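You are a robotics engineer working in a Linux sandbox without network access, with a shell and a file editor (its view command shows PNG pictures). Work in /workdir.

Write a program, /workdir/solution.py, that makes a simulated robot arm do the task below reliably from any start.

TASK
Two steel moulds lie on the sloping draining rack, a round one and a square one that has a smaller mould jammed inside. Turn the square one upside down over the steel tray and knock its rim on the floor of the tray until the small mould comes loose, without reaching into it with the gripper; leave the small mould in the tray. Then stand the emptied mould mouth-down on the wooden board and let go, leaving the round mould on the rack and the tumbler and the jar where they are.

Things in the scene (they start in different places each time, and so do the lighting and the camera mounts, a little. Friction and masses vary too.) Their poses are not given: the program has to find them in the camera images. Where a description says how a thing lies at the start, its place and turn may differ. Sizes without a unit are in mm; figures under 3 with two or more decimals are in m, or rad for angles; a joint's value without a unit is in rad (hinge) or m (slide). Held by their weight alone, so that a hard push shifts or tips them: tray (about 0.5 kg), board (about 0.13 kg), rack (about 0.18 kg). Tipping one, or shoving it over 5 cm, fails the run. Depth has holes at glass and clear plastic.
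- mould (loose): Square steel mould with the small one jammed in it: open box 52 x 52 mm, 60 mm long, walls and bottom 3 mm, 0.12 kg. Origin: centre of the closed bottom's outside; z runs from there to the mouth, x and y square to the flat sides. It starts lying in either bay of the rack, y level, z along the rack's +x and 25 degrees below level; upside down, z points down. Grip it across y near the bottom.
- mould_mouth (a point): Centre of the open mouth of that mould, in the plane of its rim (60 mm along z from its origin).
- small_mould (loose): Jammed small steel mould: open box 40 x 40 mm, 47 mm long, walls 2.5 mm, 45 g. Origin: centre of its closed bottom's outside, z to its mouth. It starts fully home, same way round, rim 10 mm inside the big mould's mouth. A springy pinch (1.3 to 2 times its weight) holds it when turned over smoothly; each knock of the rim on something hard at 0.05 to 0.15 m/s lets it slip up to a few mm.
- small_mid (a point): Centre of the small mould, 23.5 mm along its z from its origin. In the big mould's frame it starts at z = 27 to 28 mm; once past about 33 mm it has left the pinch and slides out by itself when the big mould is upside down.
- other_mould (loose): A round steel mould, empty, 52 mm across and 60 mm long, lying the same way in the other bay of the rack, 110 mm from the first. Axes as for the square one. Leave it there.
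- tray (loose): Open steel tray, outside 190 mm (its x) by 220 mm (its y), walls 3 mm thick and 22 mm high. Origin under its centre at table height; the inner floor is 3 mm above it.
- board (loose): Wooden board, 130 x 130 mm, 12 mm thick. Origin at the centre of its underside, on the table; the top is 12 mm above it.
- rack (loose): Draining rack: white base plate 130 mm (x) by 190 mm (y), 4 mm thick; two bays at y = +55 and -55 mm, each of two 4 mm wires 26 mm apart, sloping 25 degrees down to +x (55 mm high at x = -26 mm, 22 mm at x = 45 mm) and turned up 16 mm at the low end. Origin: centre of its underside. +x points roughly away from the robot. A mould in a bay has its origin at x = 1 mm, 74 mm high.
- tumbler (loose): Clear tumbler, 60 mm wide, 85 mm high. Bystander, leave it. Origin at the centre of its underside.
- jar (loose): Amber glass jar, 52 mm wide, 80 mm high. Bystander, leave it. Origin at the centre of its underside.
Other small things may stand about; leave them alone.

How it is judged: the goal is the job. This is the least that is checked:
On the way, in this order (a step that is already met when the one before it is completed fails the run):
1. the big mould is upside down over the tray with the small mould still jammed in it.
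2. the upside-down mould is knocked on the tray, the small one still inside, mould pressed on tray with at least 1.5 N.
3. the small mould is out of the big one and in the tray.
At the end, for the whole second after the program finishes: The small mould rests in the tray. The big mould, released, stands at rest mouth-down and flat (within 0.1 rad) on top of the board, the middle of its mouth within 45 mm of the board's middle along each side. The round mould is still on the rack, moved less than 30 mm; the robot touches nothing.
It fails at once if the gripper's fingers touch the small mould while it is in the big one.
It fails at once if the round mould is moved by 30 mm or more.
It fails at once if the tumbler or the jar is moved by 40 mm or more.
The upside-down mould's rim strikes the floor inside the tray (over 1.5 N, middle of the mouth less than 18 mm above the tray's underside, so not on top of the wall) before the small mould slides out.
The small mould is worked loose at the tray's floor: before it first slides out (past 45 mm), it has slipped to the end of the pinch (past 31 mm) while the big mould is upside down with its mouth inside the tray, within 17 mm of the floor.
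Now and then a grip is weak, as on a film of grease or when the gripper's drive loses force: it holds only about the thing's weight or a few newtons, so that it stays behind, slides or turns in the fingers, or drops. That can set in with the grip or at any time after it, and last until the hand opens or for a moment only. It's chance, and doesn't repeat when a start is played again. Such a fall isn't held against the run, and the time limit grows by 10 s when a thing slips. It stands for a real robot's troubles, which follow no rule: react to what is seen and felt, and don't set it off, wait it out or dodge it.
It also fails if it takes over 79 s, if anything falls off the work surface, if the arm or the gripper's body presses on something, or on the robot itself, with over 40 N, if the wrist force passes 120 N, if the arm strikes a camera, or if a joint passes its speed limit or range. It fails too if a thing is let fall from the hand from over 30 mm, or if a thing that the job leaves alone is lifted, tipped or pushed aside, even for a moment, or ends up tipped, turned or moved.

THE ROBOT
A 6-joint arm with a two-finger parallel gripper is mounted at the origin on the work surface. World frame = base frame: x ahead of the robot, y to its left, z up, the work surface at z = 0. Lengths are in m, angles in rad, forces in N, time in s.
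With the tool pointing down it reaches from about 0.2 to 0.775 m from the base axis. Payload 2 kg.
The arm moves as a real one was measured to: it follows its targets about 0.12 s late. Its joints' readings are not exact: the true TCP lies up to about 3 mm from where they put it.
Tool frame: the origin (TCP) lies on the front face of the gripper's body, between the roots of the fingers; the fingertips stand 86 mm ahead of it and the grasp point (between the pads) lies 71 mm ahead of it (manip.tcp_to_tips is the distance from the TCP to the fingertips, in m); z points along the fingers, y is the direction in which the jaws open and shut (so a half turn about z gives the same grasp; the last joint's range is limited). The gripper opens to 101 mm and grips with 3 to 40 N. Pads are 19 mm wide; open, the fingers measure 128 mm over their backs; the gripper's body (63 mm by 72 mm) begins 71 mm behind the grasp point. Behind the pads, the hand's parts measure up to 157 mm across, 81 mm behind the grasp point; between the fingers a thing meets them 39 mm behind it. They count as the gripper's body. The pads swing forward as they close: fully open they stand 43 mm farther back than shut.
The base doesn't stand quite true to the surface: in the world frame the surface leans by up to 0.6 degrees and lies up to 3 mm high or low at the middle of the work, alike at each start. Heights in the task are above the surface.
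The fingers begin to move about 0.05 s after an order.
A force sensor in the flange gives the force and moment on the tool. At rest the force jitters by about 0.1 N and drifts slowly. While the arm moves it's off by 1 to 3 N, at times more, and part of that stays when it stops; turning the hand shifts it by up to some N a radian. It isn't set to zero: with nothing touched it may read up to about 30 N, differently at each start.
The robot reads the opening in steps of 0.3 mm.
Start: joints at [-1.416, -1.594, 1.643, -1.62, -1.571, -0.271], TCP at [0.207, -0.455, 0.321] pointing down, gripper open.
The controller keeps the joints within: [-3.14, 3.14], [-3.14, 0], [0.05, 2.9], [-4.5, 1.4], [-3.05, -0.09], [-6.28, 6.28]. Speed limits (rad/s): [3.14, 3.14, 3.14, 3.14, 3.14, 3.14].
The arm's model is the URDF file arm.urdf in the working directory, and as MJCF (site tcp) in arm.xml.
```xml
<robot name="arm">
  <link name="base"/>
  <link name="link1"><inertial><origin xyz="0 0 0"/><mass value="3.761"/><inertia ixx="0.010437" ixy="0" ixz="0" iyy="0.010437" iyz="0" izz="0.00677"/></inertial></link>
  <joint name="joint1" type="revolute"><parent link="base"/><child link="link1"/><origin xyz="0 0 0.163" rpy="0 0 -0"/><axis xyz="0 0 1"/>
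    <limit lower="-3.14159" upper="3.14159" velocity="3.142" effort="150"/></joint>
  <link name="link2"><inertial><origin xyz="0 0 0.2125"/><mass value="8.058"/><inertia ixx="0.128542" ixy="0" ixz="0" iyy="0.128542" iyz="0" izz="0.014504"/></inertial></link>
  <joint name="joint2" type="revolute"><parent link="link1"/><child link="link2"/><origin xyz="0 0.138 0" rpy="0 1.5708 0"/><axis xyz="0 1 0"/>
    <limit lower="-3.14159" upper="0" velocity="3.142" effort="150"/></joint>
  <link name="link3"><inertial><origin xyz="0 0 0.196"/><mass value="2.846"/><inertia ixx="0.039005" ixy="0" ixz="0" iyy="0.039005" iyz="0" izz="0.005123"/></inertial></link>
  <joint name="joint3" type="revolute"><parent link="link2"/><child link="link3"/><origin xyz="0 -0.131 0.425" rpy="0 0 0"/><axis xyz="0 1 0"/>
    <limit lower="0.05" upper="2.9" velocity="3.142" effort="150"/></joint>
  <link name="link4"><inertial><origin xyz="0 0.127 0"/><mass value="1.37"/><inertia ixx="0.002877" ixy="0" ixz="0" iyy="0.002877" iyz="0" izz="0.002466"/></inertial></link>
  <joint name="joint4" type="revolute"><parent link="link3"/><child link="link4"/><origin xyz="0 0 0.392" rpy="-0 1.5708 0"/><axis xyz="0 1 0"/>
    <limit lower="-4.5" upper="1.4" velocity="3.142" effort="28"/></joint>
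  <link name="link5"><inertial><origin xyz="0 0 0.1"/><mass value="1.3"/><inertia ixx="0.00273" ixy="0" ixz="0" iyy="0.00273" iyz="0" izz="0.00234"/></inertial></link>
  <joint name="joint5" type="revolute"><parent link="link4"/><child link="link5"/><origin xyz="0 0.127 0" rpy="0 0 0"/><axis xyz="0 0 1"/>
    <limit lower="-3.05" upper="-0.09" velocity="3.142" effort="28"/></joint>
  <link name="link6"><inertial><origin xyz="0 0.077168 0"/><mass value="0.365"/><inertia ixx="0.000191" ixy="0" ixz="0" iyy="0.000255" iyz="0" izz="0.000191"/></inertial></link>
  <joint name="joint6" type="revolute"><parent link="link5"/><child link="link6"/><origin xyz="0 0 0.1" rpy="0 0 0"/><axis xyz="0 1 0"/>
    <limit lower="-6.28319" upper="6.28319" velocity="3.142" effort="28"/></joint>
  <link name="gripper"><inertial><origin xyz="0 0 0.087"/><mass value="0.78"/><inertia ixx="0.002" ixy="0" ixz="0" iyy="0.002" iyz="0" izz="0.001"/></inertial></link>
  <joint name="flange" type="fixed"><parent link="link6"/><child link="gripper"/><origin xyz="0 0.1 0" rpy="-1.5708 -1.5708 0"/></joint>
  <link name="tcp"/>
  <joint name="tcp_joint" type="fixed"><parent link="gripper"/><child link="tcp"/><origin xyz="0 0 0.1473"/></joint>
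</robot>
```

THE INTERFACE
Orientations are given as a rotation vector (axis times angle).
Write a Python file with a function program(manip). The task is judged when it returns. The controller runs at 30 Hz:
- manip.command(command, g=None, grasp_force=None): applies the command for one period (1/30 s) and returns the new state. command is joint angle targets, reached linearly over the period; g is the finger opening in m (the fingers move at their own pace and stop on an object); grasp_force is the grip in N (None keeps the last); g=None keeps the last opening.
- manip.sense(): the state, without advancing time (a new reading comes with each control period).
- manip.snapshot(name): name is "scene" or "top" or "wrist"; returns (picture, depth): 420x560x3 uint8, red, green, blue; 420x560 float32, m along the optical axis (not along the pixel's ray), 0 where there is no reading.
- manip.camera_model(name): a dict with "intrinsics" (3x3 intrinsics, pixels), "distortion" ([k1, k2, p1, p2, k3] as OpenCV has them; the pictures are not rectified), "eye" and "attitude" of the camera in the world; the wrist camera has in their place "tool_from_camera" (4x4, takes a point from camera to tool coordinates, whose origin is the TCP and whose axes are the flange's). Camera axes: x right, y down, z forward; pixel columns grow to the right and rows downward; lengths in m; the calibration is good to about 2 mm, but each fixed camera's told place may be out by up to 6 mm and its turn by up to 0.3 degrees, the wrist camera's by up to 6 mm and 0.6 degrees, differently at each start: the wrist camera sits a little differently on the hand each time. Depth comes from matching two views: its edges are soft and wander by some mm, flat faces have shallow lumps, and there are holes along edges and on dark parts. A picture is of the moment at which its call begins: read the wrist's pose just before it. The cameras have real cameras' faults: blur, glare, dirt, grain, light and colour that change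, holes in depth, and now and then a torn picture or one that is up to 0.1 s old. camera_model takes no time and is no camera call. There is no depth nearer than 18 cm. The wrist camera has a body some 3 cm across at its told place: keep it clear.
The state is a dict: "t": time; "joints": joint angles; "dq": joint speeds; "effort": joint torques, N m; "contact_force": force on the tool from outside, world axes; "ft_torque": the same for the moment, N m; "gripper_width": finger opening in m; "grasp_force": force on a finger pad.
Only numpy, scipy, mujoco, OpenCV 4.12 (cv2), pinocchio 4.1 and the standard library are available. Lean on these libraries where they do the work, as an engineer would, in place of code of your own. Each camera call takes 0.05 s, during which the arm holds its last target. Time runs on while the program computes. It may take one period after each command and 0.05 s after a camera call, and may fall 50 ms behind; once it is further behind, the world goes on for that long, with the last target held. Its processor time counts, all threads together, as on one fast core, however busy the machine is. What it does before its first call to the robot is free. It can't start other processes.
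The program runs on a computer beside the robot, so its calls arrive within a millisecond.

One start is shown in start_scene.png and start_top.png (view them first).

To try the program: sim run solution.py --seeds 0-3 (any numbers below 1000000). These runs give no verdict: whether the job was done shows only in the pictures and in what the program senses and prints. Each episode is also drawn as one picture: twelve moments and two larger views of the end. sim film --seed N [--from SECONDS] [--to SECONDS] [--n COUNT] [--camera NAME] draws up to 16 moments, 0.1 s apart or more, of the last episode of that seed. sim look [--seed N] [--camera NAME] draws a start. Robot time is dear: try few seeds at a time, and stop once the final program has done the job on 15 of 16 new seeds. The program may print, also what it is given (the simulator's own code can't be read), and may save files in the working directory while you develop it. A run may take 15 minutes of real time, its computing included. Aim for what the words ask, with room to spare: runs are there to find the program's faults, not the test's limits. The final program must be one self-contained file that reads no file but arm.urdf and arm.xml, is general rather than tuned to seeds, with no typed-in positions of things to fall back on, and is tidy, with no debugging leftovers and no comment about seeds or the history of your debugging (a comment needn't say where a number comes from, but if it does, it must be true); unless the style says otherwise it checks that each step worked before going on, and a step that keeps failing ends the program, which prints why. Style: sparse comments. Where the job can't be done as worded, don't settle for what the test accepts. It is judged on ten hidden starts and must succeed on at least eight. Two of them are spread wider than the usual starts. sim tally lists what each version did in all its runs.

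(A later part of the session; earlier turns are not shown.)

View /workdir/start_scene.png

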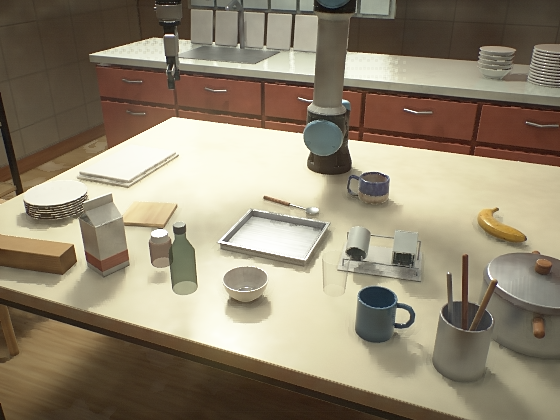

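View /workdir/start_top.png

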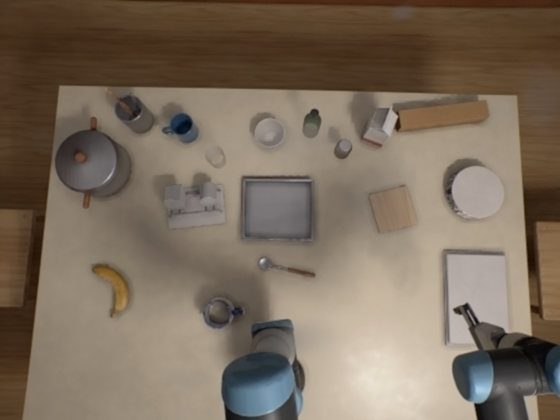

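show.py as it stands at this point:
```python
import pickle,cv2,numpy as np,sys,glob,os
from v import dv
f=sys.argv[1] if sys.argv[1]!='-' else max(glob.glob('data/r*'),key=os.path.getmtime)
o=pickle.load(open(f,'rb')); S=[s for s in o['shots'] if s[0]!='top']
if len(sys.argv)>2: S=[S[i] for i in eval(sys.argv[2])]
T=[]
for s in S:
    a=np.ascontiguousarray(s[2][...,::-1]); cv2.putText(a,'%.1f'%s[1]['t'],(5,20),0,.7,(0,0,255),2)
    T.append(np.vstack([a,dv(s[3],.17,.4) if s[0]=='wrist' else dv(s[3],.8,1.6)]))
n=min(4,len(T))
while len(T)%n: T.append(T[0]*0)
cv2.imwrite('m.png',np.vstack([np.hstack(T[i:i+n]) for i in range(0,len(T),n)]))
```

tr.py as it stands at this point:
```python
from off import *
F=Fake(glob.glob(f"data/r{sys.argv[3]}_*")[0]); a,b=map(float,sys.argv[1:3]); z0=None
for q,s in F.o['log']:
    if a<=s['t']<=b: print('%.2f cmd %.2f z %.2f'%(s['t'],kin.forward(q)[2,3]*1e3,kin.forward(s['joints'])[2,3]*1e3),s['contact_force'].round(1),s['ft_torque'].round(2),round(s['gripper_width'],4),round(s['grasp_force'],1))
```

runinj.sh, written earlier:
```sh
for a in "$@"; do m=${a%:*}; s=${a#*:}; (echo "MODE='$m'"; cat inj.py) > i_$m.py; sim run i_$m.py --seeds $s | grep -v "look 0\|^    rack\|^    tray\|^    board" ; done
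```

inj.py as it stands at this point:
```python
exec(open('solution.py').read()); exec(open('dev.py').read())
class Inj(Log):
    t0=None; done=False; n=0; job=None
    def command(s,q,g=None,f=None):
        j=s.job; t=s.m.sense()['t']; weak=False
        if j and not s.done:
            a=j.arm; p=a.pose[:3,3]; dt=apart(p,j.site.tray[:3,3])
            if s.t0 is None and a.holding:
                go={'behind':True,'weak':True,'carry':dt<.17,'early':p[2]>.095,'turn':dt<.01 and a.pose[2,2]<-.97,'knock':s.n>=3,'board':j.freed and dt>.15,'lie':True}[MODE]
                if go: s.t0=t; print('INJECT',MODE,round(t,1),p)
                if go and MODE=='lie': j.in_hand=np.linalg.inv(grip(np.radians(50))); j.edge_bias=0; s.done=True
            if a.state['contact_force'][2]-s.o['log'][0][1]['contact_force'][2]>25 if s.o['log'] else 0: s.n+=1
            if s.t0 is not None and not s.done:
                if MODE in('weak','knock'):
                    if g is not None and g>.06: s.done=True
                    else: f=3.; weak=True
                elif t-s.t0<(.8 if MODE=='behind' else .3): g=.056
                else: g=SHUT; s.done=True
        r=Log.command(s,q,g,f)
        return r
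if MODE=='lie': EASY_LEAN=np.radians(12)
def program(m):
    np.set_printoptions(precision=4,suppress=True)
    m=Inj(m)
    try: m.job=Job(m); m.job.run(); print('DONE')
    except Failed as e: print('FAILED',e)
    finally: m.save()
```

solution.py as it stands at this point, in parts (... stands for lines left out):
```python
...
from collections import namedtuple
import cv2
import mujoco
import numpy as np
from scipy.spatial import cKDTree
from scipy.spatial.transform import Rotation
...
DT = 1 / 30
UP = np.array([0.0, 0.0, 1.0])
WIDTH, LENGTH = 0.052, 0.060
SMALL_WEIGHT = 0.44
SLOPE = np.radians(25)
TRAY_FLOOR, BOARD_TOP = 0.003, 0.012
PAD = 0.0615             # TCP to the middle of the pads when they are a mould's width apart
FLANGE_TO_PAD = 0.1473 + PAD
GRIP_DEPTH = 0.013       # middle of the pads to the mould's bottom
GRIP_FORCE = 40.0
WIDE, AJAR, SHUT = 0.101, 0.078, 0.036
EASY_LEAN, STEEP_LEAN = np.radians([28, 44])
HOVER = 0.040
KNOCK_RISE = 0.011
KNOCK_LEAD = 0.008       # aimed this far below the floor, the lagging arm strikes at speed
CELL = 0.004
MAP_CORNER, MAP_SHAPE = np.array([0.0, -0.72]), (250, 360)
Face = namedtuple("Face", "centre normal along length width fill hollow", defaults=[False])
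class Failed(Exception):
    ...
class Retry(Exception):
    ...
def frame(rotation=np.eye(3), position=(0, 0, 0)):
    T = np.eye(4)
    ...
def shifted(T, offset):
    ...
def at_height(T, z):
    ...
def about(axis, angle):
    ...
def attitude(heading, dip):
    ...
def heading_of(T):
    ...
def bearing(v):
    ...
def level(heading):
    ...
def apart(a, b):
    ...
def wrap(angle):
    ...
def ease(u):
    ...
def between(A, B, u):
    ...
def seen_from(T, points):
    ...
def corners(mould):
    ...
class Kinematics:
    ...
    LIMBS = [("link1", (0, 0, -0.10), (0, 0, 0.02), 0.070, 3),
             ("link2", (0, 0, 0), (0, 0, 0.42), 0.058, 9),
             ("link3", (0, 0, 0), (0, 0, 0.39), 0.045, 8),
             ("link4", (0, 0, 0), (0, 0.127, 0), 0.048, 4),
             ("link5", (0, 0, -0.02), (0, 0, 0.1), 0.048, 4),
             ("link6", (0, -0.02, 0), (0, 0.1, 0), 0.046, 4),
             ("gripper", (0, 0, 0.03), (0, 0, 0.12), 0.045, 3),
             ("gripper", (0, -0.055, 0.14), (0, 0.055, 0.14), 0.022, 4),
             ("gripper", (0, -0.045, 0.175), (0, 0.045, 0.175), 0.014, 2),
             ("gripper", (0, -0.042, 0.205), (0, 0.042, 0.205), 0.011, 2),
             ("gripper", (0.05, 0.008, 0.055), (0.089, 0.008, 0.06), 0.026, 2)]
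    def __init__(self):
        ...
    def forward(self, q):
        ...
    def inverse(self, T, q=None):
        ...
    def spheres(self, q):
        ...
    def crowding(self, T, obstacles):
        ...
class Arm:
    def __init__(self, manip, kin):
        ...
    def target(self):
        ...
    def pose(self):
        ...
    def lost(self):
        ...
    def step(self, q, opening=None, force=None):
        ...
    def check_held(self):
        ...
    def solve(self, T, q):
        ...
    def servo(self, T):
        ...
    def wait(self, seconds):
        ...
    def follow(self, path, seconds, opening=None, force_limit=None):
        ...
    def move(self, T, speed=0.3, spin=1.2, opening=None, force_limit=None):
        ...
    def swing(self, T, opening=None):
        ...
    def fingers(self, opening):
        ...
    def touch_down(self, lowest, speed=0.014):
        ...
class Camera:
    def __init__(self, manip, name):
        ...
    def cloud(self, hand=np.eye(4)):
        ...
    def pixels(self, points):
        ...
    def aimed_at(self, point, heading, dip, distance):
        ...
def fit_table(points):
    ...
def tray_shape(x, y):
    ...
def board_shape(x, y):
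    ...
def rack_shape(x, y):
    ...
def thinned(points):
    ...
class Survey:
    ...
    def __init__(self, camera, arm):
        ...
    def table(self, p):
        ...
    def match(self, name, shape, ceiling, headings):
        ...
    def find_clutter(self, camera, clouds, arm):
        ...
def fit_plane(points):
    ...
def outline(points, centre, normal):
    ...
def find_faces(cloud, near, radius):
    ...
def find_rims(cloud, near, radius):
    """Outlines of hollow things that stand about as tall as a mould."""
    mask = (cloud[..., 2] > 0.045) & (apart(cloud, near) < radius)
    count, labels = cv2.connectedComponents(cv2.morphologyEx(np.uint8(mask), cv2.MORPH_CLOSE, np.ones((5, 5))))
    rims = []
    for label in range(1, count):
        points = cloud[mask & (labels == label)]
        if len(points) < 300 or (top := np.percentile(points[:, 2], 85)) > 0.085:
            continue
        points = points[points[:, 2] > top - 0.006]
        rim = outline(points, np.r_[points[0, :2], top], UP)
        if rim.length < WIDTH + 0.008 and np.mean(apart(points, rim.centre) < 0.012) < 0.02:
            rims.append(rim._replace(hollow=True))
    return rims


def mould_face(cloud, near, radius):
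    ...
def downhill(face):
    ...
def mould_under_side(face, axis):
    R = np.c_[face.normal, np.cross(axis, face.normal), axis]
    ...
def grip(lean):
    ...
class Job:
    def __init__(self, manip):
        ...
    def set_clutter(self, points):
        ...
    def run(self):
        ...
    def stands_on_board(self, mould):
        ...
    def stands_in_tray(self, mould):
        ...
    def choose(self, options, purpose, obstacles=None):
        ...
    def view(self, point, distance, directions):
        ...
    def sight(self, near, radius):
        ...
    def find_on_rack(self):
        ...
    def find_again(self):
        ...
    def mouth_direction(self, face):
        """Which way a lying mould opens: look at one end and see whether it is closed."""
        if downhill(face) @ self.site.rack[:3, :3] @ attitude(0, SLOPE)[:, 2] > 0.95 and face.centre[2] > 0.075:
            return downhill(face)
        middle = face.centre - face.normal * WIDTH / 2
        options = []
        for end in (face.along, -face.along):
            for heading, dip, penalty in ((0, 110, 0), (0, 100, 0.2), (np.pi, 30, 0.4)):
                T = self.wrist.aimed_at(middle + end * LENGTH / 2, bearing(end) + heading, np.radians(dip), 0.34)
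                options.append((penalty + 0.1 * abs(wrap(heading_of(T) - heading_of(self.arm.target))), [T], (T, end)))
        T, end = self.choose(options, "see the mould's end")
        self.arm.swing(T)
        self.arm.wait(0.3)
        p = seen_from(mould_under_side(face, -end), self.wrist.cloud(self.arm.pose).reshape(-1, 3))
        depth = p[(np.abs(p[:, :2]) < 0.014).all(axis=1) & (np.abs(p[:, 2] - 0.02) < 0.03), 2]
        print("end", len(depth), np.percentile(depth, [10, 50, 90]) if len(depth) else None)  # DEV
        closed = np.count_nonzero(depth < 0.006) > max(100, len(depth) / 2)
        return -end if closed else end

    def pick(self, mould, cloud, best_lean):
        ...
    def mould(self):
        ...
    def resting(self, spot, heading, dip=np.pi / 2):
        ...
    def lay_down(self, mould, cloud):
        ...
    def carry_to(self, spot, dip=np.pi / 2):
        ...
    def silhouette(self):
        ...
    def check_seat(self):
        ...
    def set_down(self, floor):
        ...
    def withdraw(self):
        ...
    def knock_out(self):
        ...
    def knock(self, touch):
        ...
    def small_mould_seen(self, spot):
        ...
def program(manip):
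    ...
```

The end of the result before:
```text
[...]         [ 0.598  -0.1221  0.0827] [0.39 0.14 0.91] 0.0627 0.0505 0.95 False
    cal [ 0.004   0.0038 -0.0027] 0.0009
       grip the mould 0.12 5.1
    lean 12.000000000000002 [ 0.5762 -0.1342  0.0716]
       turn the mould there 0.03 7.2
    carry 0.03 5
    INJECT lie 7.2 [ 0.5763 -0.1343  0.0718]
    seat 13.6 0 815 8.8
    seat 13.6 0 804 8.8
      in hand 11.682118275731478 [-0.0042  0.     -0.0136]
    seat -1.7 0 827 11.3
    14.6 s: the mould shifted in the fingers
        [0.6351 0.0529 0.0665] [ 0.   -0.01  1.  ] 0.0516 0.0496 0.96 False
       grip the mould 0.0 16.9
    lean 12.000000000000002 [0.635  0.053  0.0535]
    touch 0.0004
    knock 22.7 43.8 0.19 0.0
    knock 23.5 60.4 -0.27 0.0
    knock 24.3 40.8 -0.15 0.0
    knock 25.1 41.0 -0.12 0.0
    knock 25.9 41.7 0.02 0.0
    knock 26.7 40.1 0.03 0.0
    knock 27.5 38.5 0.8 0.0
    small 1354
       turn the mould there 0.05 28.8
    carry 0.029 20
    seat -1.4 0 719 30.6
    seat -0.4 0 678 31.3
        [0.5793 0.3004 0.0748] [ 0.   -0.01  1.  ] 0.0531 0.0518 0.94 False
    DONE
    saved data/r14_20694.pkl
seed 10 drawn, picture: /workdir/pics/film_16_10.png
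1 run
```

```bash
cd /workdir; python show.py data/r13_* "[4,5,6,7]"
```

View /workdir/m.png

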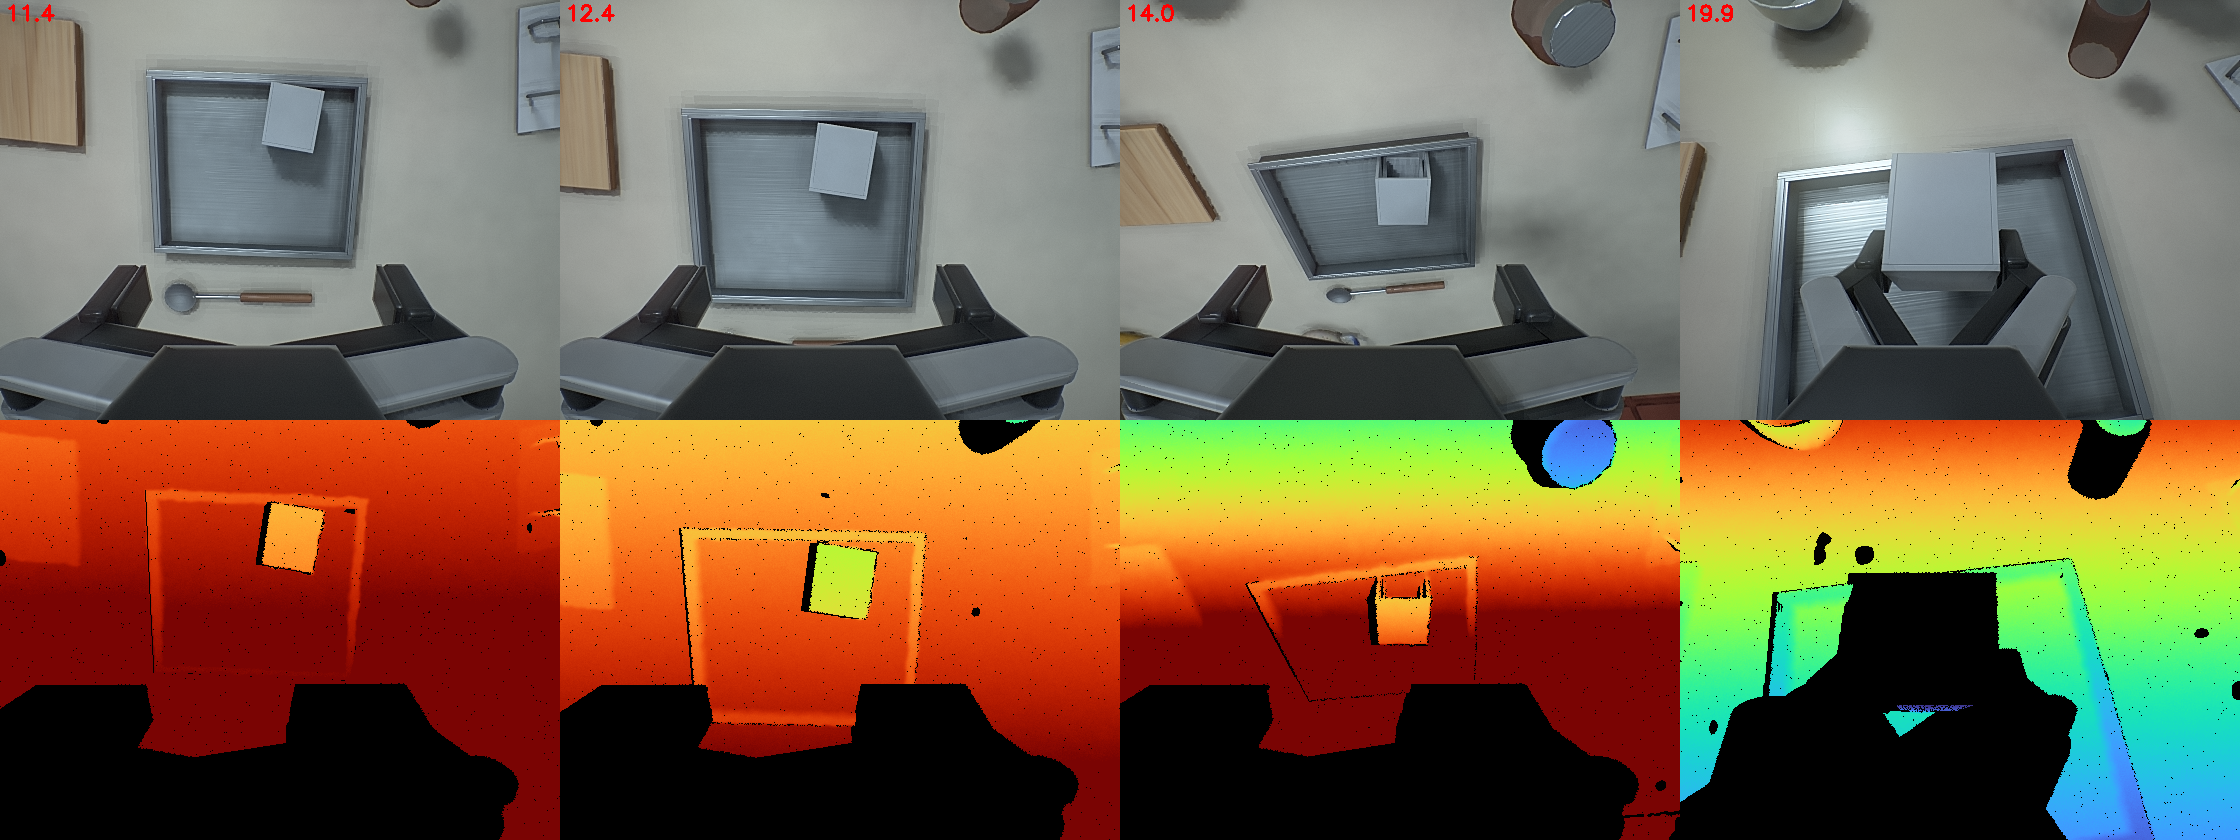

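```bash
cd /workdir; python - <<'E'
s=open('solution.py').read()
def rep(a,b):
    global s
    assert s.count(a)==1,a
    s=s.replace(a,b)
a=s.index("        p = seen_from(mould_under_side(face, -end)"); b=s.index("    def pick")
s=s[:a]+'''        points = np.vstack([self.wrist.cloud(self.arm.pose).reshape(-1, 3) for _ in range(2)])
        on_bottom = np.abs(seen_from(mould_under_side(face, -end), points) - (0.005, 0, 0)) < (0.009, 0.013, 0.005)
        print("end", on_bottom.all(axis=1).sum())  # DEV
        return -end if on_bottom.all(axis=1).sum() > 160 else end

'''+s[b:]
rep('''        if rim.length < WIDTH + 0.008 and np.mean(apart(points, rim.centre) < 0.012) < 0.02:
            rims.append(rim._replace(hollow=True))''','''        if rim.length < WIDTH + 0.009 and np.mean(apart(points, rim.centre) < 0.012) < 0.02:
            # Thin walls look fatter in the depth than they are.
            rims.append(rim._replace(width=rim.width - 0.003, hollow=True))''')
open('solution.py','w').write(s)
s=open('inj.py').read()
s=s.replace("'carry':dt<.17,","'carry':dt<.17,'fast':dt<.17,")
s=s.replace("def program(m):","""if MODE=='fast':
    _mv=Arm.move
    Arm.move=lambda s,T,speed=.3,**k:_mv(s,T,.3 if speed==.24 else speed,**k)
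def program(m):""")
open('inj.py','w').write(s)
E
bash runinj.sh fast:7 board:11 early:12 carry:13| grep -v "^    knock"
```

```text
seed 7: stopped at 89.00 s: out of time (89.0 s, 0.69 s of it while the program computed)
  peaks (forces smoothed over 0.04 s; joint_speed as a share of its limit): {'wrist_N': 37.88, 'joint_speed': 0.69}
  printed:
        [ 0.6184 -0.3287  0.091 ] [0.41 0.02 0.91] 0.0583 0.0505 0.97 False
        [ 0.6181 -0.3282  0.0902] [0.42 0.03 0.91] 0.0602 0.0515 0.97 False
        [ 0.6177 -0.329   0.088 ] [0.42 0.03 0.91] 0.0621 0.052 0.97 False
    cal [0.0009 0.0003 0.0011] 0.0013
       grip the mould 0.1 5.2
    lean 28.0 [ 0.5924 -0.3312  0.0724]
       turn the mould there 0.01 7.2
    carry 0.03 5
    INJECT fast 8.4 [ 0.538  -0.1482  0.1026]
    8.8 s: the mould left the fingers
        [ 0.4452 -0.0503  0.0643] [0. 0. 1.] 0.056 0.0529 0.97 True
        [ 0.446  -0.0496  0.065 ] [0. 0. 1.] 0.0541 0.0509 0.98 True
       grip the mould 0.12 12.4
    lean 44.0 [ 0.4507 -0.0506  0.052 ]
       turn the mould there 0.05 14.7
    carry 0.05 -12
    seat -2.4 1.1 0 16.1
    seat -2.4 1.1 0 20.3
        [0.4892 0.001  0.0582] [ 0.01 -0.    1.  ] 0.0614 0.0521 0.95 False
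       see the mould's end 0.02 27.1
    end 551
       grip the mould 0.78 28.6
    lean 44.0 [ 0.5057 -0.0024  0.037 ]
       turn the mould there 0.3 33.4
    carry 0.049 3
    seat 5.6 1.1 0 38.2
    seat 5.6 1.1 0 41.7
    touch -0.0025
    small 0
    small 0
    small 0
    touch -0.0034
    small 0
    small 0
    small 0
    touch -0.003
    saved data/r15_22096.pkl
seed 7 drawn, picture: /workdir/pics/film_17_7.png
1 run
seed 11: ran (45.06 s, 0.44 s of it while the program computed)
  peaks (forces smoothed over 0.04 s; joint_speed as a share of its limit): {'wrist_N': 41.69, 'joint_speed': 0.69}
  printed:
        [0.5158 0.2856 0.0848] [ 0.42 -0.06  0.91] 0.0589 0.0509 0.97 False
        [0.5134 0.2785 0.0857] [ 0.42 -0.06  0.91] 0.0605 0.0517 0.96 False
        [0.5154 0.2775 0.0807] [ 0.41 -0.06  0.91] 0.0621 0.0524 0.96 False
    cal [ 0.0055 -0.0037 -0.0015] 0.0009
       grip the mould 0.1 5.5
    lean 28.0 [0.4937 0.2842 0.0694]
       turn the mould there 0.01 7.4
    carry 0.082 -9
    seat 0.0 -1.2 393 10.4
    seat 0.0 -1.2 378 12.1
    touch 0.0017
    small 2732
       turn the mould there 0.06 25.9
    carry 0.0 -39
    INJECT board 26.7 [ 0.4571 -0.265   0.1256]
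    27.2 s: the mould left the fingers
        [ 0.3727 -0.5386  0.0263] [0.01 0.01 1.  ] 0.077 0.0432 0.67 False
        [ 0.4872 -0.2764  0.0531] [-0.    0.01  1.  ] 0.0595 0.0516 0.95 False
        [ 0.4885 -0.2769  0.0537] [ 0. -0.  1.] 0.0601 0.0522 0.98 False
       see the mould's end 0.14 30.7
    end 0
       grip the mould 1.09 32.0
    lean 52.0 [ 0.4948 -0.2611  0.0351]
       turn the mould there 0.17 34.6
    carry 0.053 -97
    seat 0.7 -1.2 0 36.2
    seat 0.7 -1.2 0 38.5
        [ 0.3685 -0.5433  0.0262] [0.01 0.01 1.  ] 0.0943 0.0543 0.65 False
        [ 0.4746 -0.3987  0.0736] [-0. -0.  1.] 0.0521 0.051 0.95 False
    DONE
    saved data/r16_23600.pkl
seed 11 drawn, picture: /workdir/pics/film_18_11.png
1 run
seed 12: ran (36.54 s, 0.59 s of it while the program computed)
  peaks (forces smoothed over 0.04 s; joint_speed as a share of its limit): {'wrist_N': 39.51, 'joint_speed': 0.67}
  printed:
        [ 0.582  -0.1938  0.0907] [ 0.41 -0.05  0.91] 0.0592 0.0518 0.96 False
        [ 0.5832 -0.1914  0.0901] [ 0.42 -0.04  0.91] 0.0605 0.051 0.97 False
        [ 0.5822 -0.1921  0.0894] [ 0.41 -0.04  0.91] 0.0639 0.0514 0.95 False
    cal [-0.0011  0.0006  0.0012] 0.001
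       grip the mould 0.13 5.1
    lean 28.0 [ 0.5553 -0.1906  0.0724]
       turn the mould there 0.02 7.1
    carry 0.03 -4
    INJECT early 7.5 [ 0.5553 -0.1907  0.0968]
    8.1 s: the mould left the fingers
        [ 0.559  -0.1174  0.0629] [-0.07  0.44  0.9 ] 0.0597 0.0507 0.97 False
        [ 0.5592 -0.1176  0.0628] [-0.06  0.44  0.89] 0.0599 0.0504 0.98 False
       see the mould's end 0.03 11.7
    end 3
       grip the mould 1.82 13.3
    lean 60.00000000000001 [ 0.5432 -0.1265  0.0481]
       turn the mould there 0.13 17.2
    carry 0.051 -10
    seat 0.8 0.9 0 18.9
    seat -0.2 0.9 0 21.9
    touch 0.0017
    small 3794
       turn the mould there 0.16 28.0
    carry 0.0 -25
    seat 0.8 0.9 0 29.3
    seat 0.8 0.9 0 29.9
        [0.484  0.2536 0.0755] [ 0.01 -0.01  1.  ] 0.0522 0.0515 0.94 False
    DONE
    saved data/r17_25018.pkl
seed 12 drawn, picture: /workdir/pics/film_19_12.png
1 run
seed 13: ran (38.53 s, 0.66 s of it while the program computed)
  peaks (forces smoothed over 0.04 s; joint_speed as a share of its limit): {'wrist_N': 30.99, 'joint_speed': 0.67}
  printed:
        [ 0.4717 -0.1211  0.0885] [0.41 0.06 0.91] 0.0597 0.0506 0.96 False
        [ 0.4775 -0.1227  0.0887] [0.41 0.05 0.91] 0.0602 0.0506 0.98 False
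        [ 0.4759 -0.1233  0.0883] [0.4  0.05 0.91] 0.0614 0.052 0.97 False
    cal [-0.0006 -0.0044  0.0019] 0.0003
       grip the mould 0.1 5.0
    lean 28.0 [ 0.4496 -0.1223  0.0703]
       turn the mould there 0.1 7.0
    carry 0.033 8
    INJECT carry 7.8 [ 0.4993 -0.1126  0.1039]
    8.4 s: the mould left the fingers
        [ 0.6317 -0.1073  0.0661] [-0. -0.  1.] 0.054 0.0517 0.94 False
       grip the mould 0.06 11.0
    lean 28.0 [ 0.6317 -0.1073  0.0531]
    touch 0.0003
    small 2872
       turn the mould there 0.11 28.7
    carry 0.0 28
    seat 3.0 1.5 0 30.6
    seat 3.0 1.5 0 31.2
        [0.5079 0.2526 0.0738] [-0.  0.  1.] 0.0518 0.0506 0.97 False
    DONE
    saved data/r18_26449.pkl
seed 13 drawn, picture: /workdir/pics/film_20_13.png
1 run
```

View /workdir/pics/film_17_7.png

View /workdir/pics/film_19_12.png

```bash
cd /workdir; python tr.py 46 46.9 15; python show.py data/r15_* "[7,8,9,10,11,12,13,14]"
```

View /workdir/m.png

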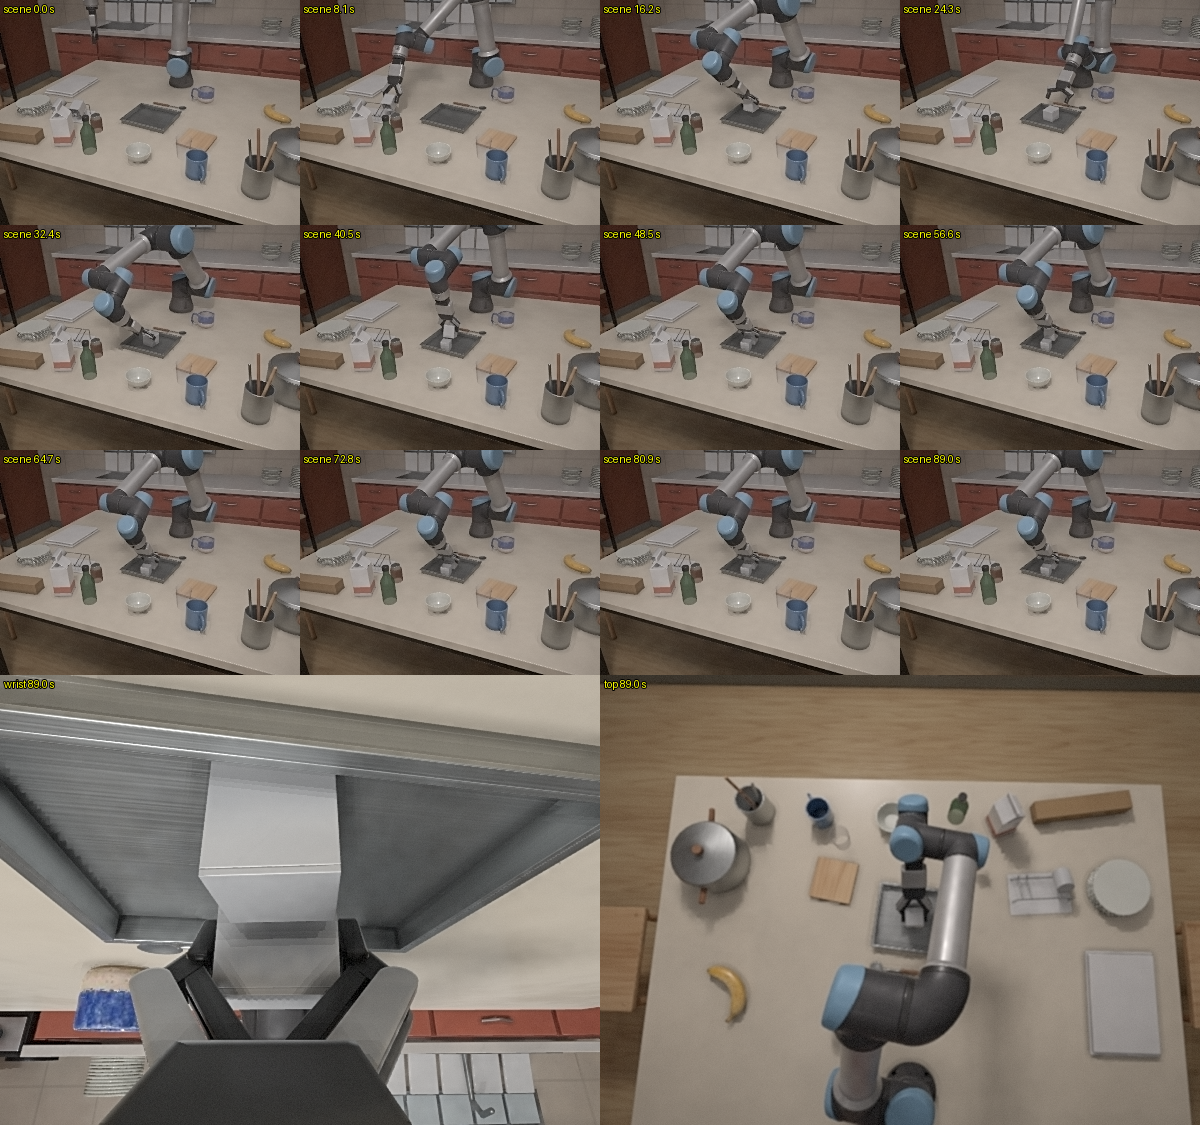

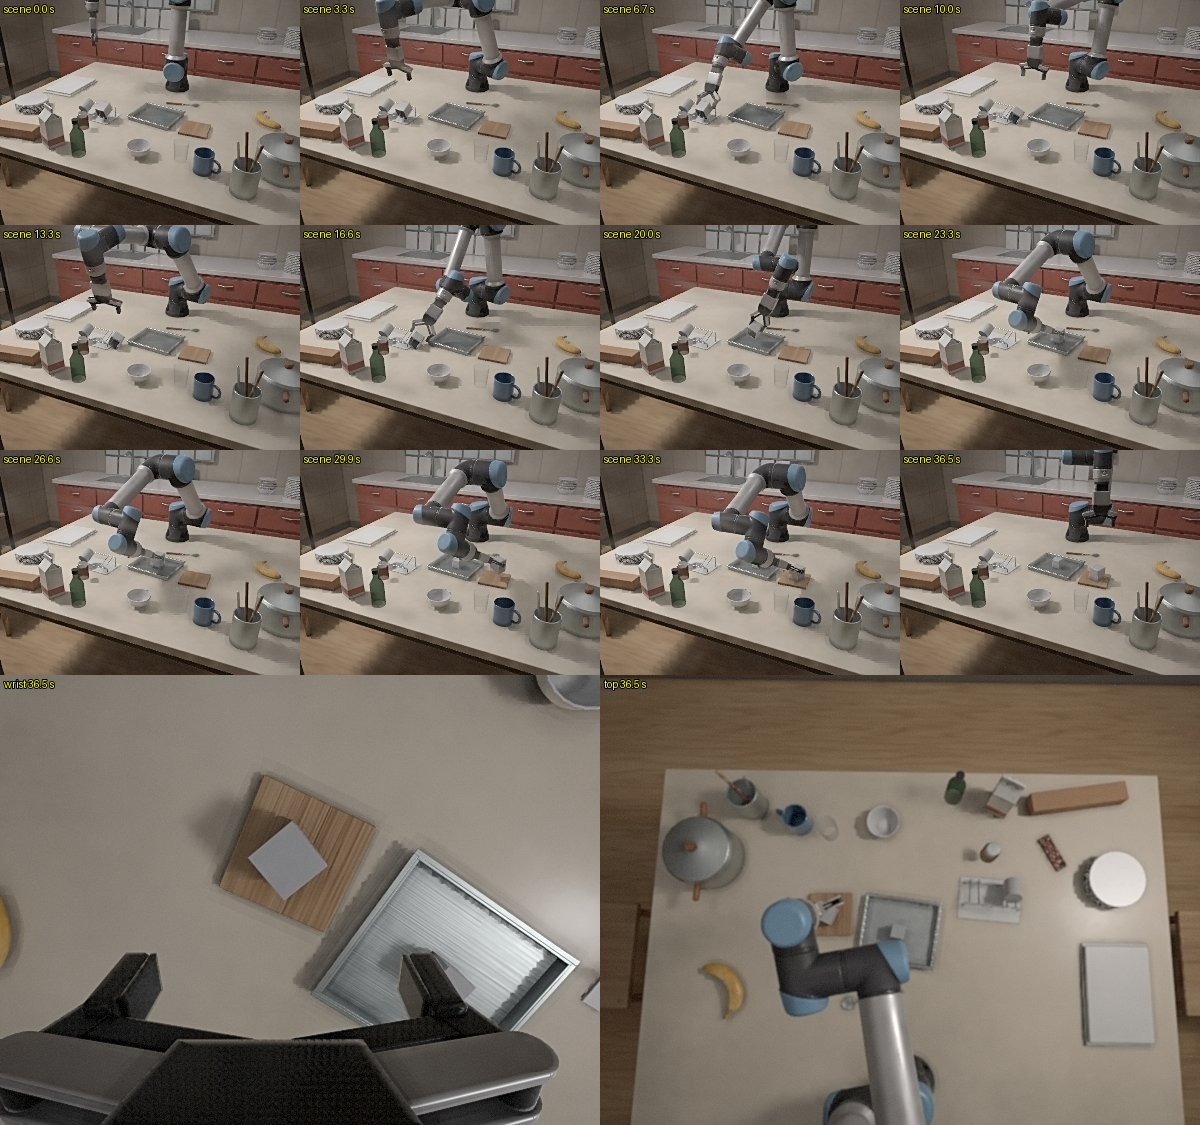

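```text
46.02 cmd 60.86 z 51.06 [ 0.4 -3.8 -2.8] [-0.   -1.65  0.03] 0.0514 41.6
46.06 cmd 60.86 z 54.10 [ 1.  -4.4 -0.5] [-0.03 -1.4   0.03] 0.0514 41.6
46.09 cmd 60.86 z 56.71 [ 1.4 -4.3  0.2] [-0.04 -1.38  0.04] 0.0514 41.6
46.12 cmd 60.86 z 58.46 [ 0.9 -4.2 -0.3] [-0.03 -1.4   0.04] 0.0514 41.6
46.16 cmd 60.86 z 59.51 [ 0.8 -4.2 -0.8] [-0.03 -1.43  0.04] 0.0514 41.6
46.19 cmd 60.86 z 60.09 [ 0.6 -4.2 -0.8] [-0.02 -1.45  0.04] 0.0514 41.6
46.23 cmd 60.86 z 60.40 [ 0.7 -4.5 -1.1] [-0.03 -1.47  0.03] 0.0514 41.6
46.26 cmd 60.86 z 60.58 [ 0.7 -4.5 -1.5] [-0.03 -1.48  0.04] 0.0514 41.6
46.29 cmd 60.86 z 60.67 [ 0.7 -4.5 -1.4] [-0.03 -1.48  0.04] 0.0514 41.6
46.33 cmd 60.86 z 60.72 [ 0.6 -4.3 -1.7] [-0.03 -1.48  0.04] 0.0514 41.6
46.36 cmd 60.86 z 60.76 [ 0.6 -4.3 -1.6] [-0.03 -1.48  0.03] 0.0514 41.6
46.39 cmd 60.86 z 60.77 [ 0.6 -4.4 -1.5] [-0.03 -1.49  0.04] 0.0514 41.6
46.42 cmd 60.86 z 60.78 [ 0.6 -4.5 -1.6] [-0.03 -1.49  0.04] 0.0514 41.6
46.46 cmd 60.86 z 60.76 [ 0.5 -4.4 -1.4] [-0.03 -1.49  0.04] 0.0514 41.6
46.49 cmd 60.86 z 60.76 [ 0.6 -4.4 -1.3] [-0.03 -1.49  0.03] 0.0514 41.6
46.52 cmd 57.46 z 60.75 [ 0.6 -4.6 -1.2] [-0.03 -1.45  0.04] 0.0514 41.6
46.56 cmd 54.29 z 60.36 [ 0.8 -4.4 -0.8] [-0.04 -1.37  0.04] 0.0514 41.6
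46.59 cmd 51.12 z 59.13 [ 0.8 -4.6 -0.8] [-0.03 -1.39  0.04] 0.0514 41.6
46.62 cmd 47.96 z 57.12 [ 0.9 -4.8 -0.7] [-0.03 -1.42  0.04] 0.0514 41.6
46.66 cmd 44.79 z 54.63 [ 0.9 -4.1 -0.3] [-0.02 -1.43  0.03] 0.0514 41.6
46.69 cmd 41.62 z 51.84 [ 0.7 -4.7 -0.6] [-0.03 -1.46  0.04] 0.0514 41.6
46.73 cmd 47.95 z 48.93 [ 4.5 -4.3  3.3] [-0.01 -0.76  0.  ] 0.0514 42.1
46.76 cmd 54.29 z 48.29 [ 8.1 -1.6 37.4] [ 0.2   4.96 -0.44] 0.0514 44.8
46.79 cmd 60.62 z 48.99 [ 1.4 -4.2 -2.9] [-0.01 -1.85  0.04] 0.0514 41.6
46.83 cmd 60.62 z 50.84 [ 0.3 -4.1 -2.8] [ 0.   -1.65  0.03] 0.0514 41.6
46.86 cmd 60.62 z 53.85 [ 0.1 -3.6 -0.8] [-0.02 -1.4   0.03] 0.0514 41.5
46.89 cmd 60.62 z 56.47 [ 0.7 -4.2 -0.3] [-0.04 -1.38  0.03] 0.0514 41.5
```

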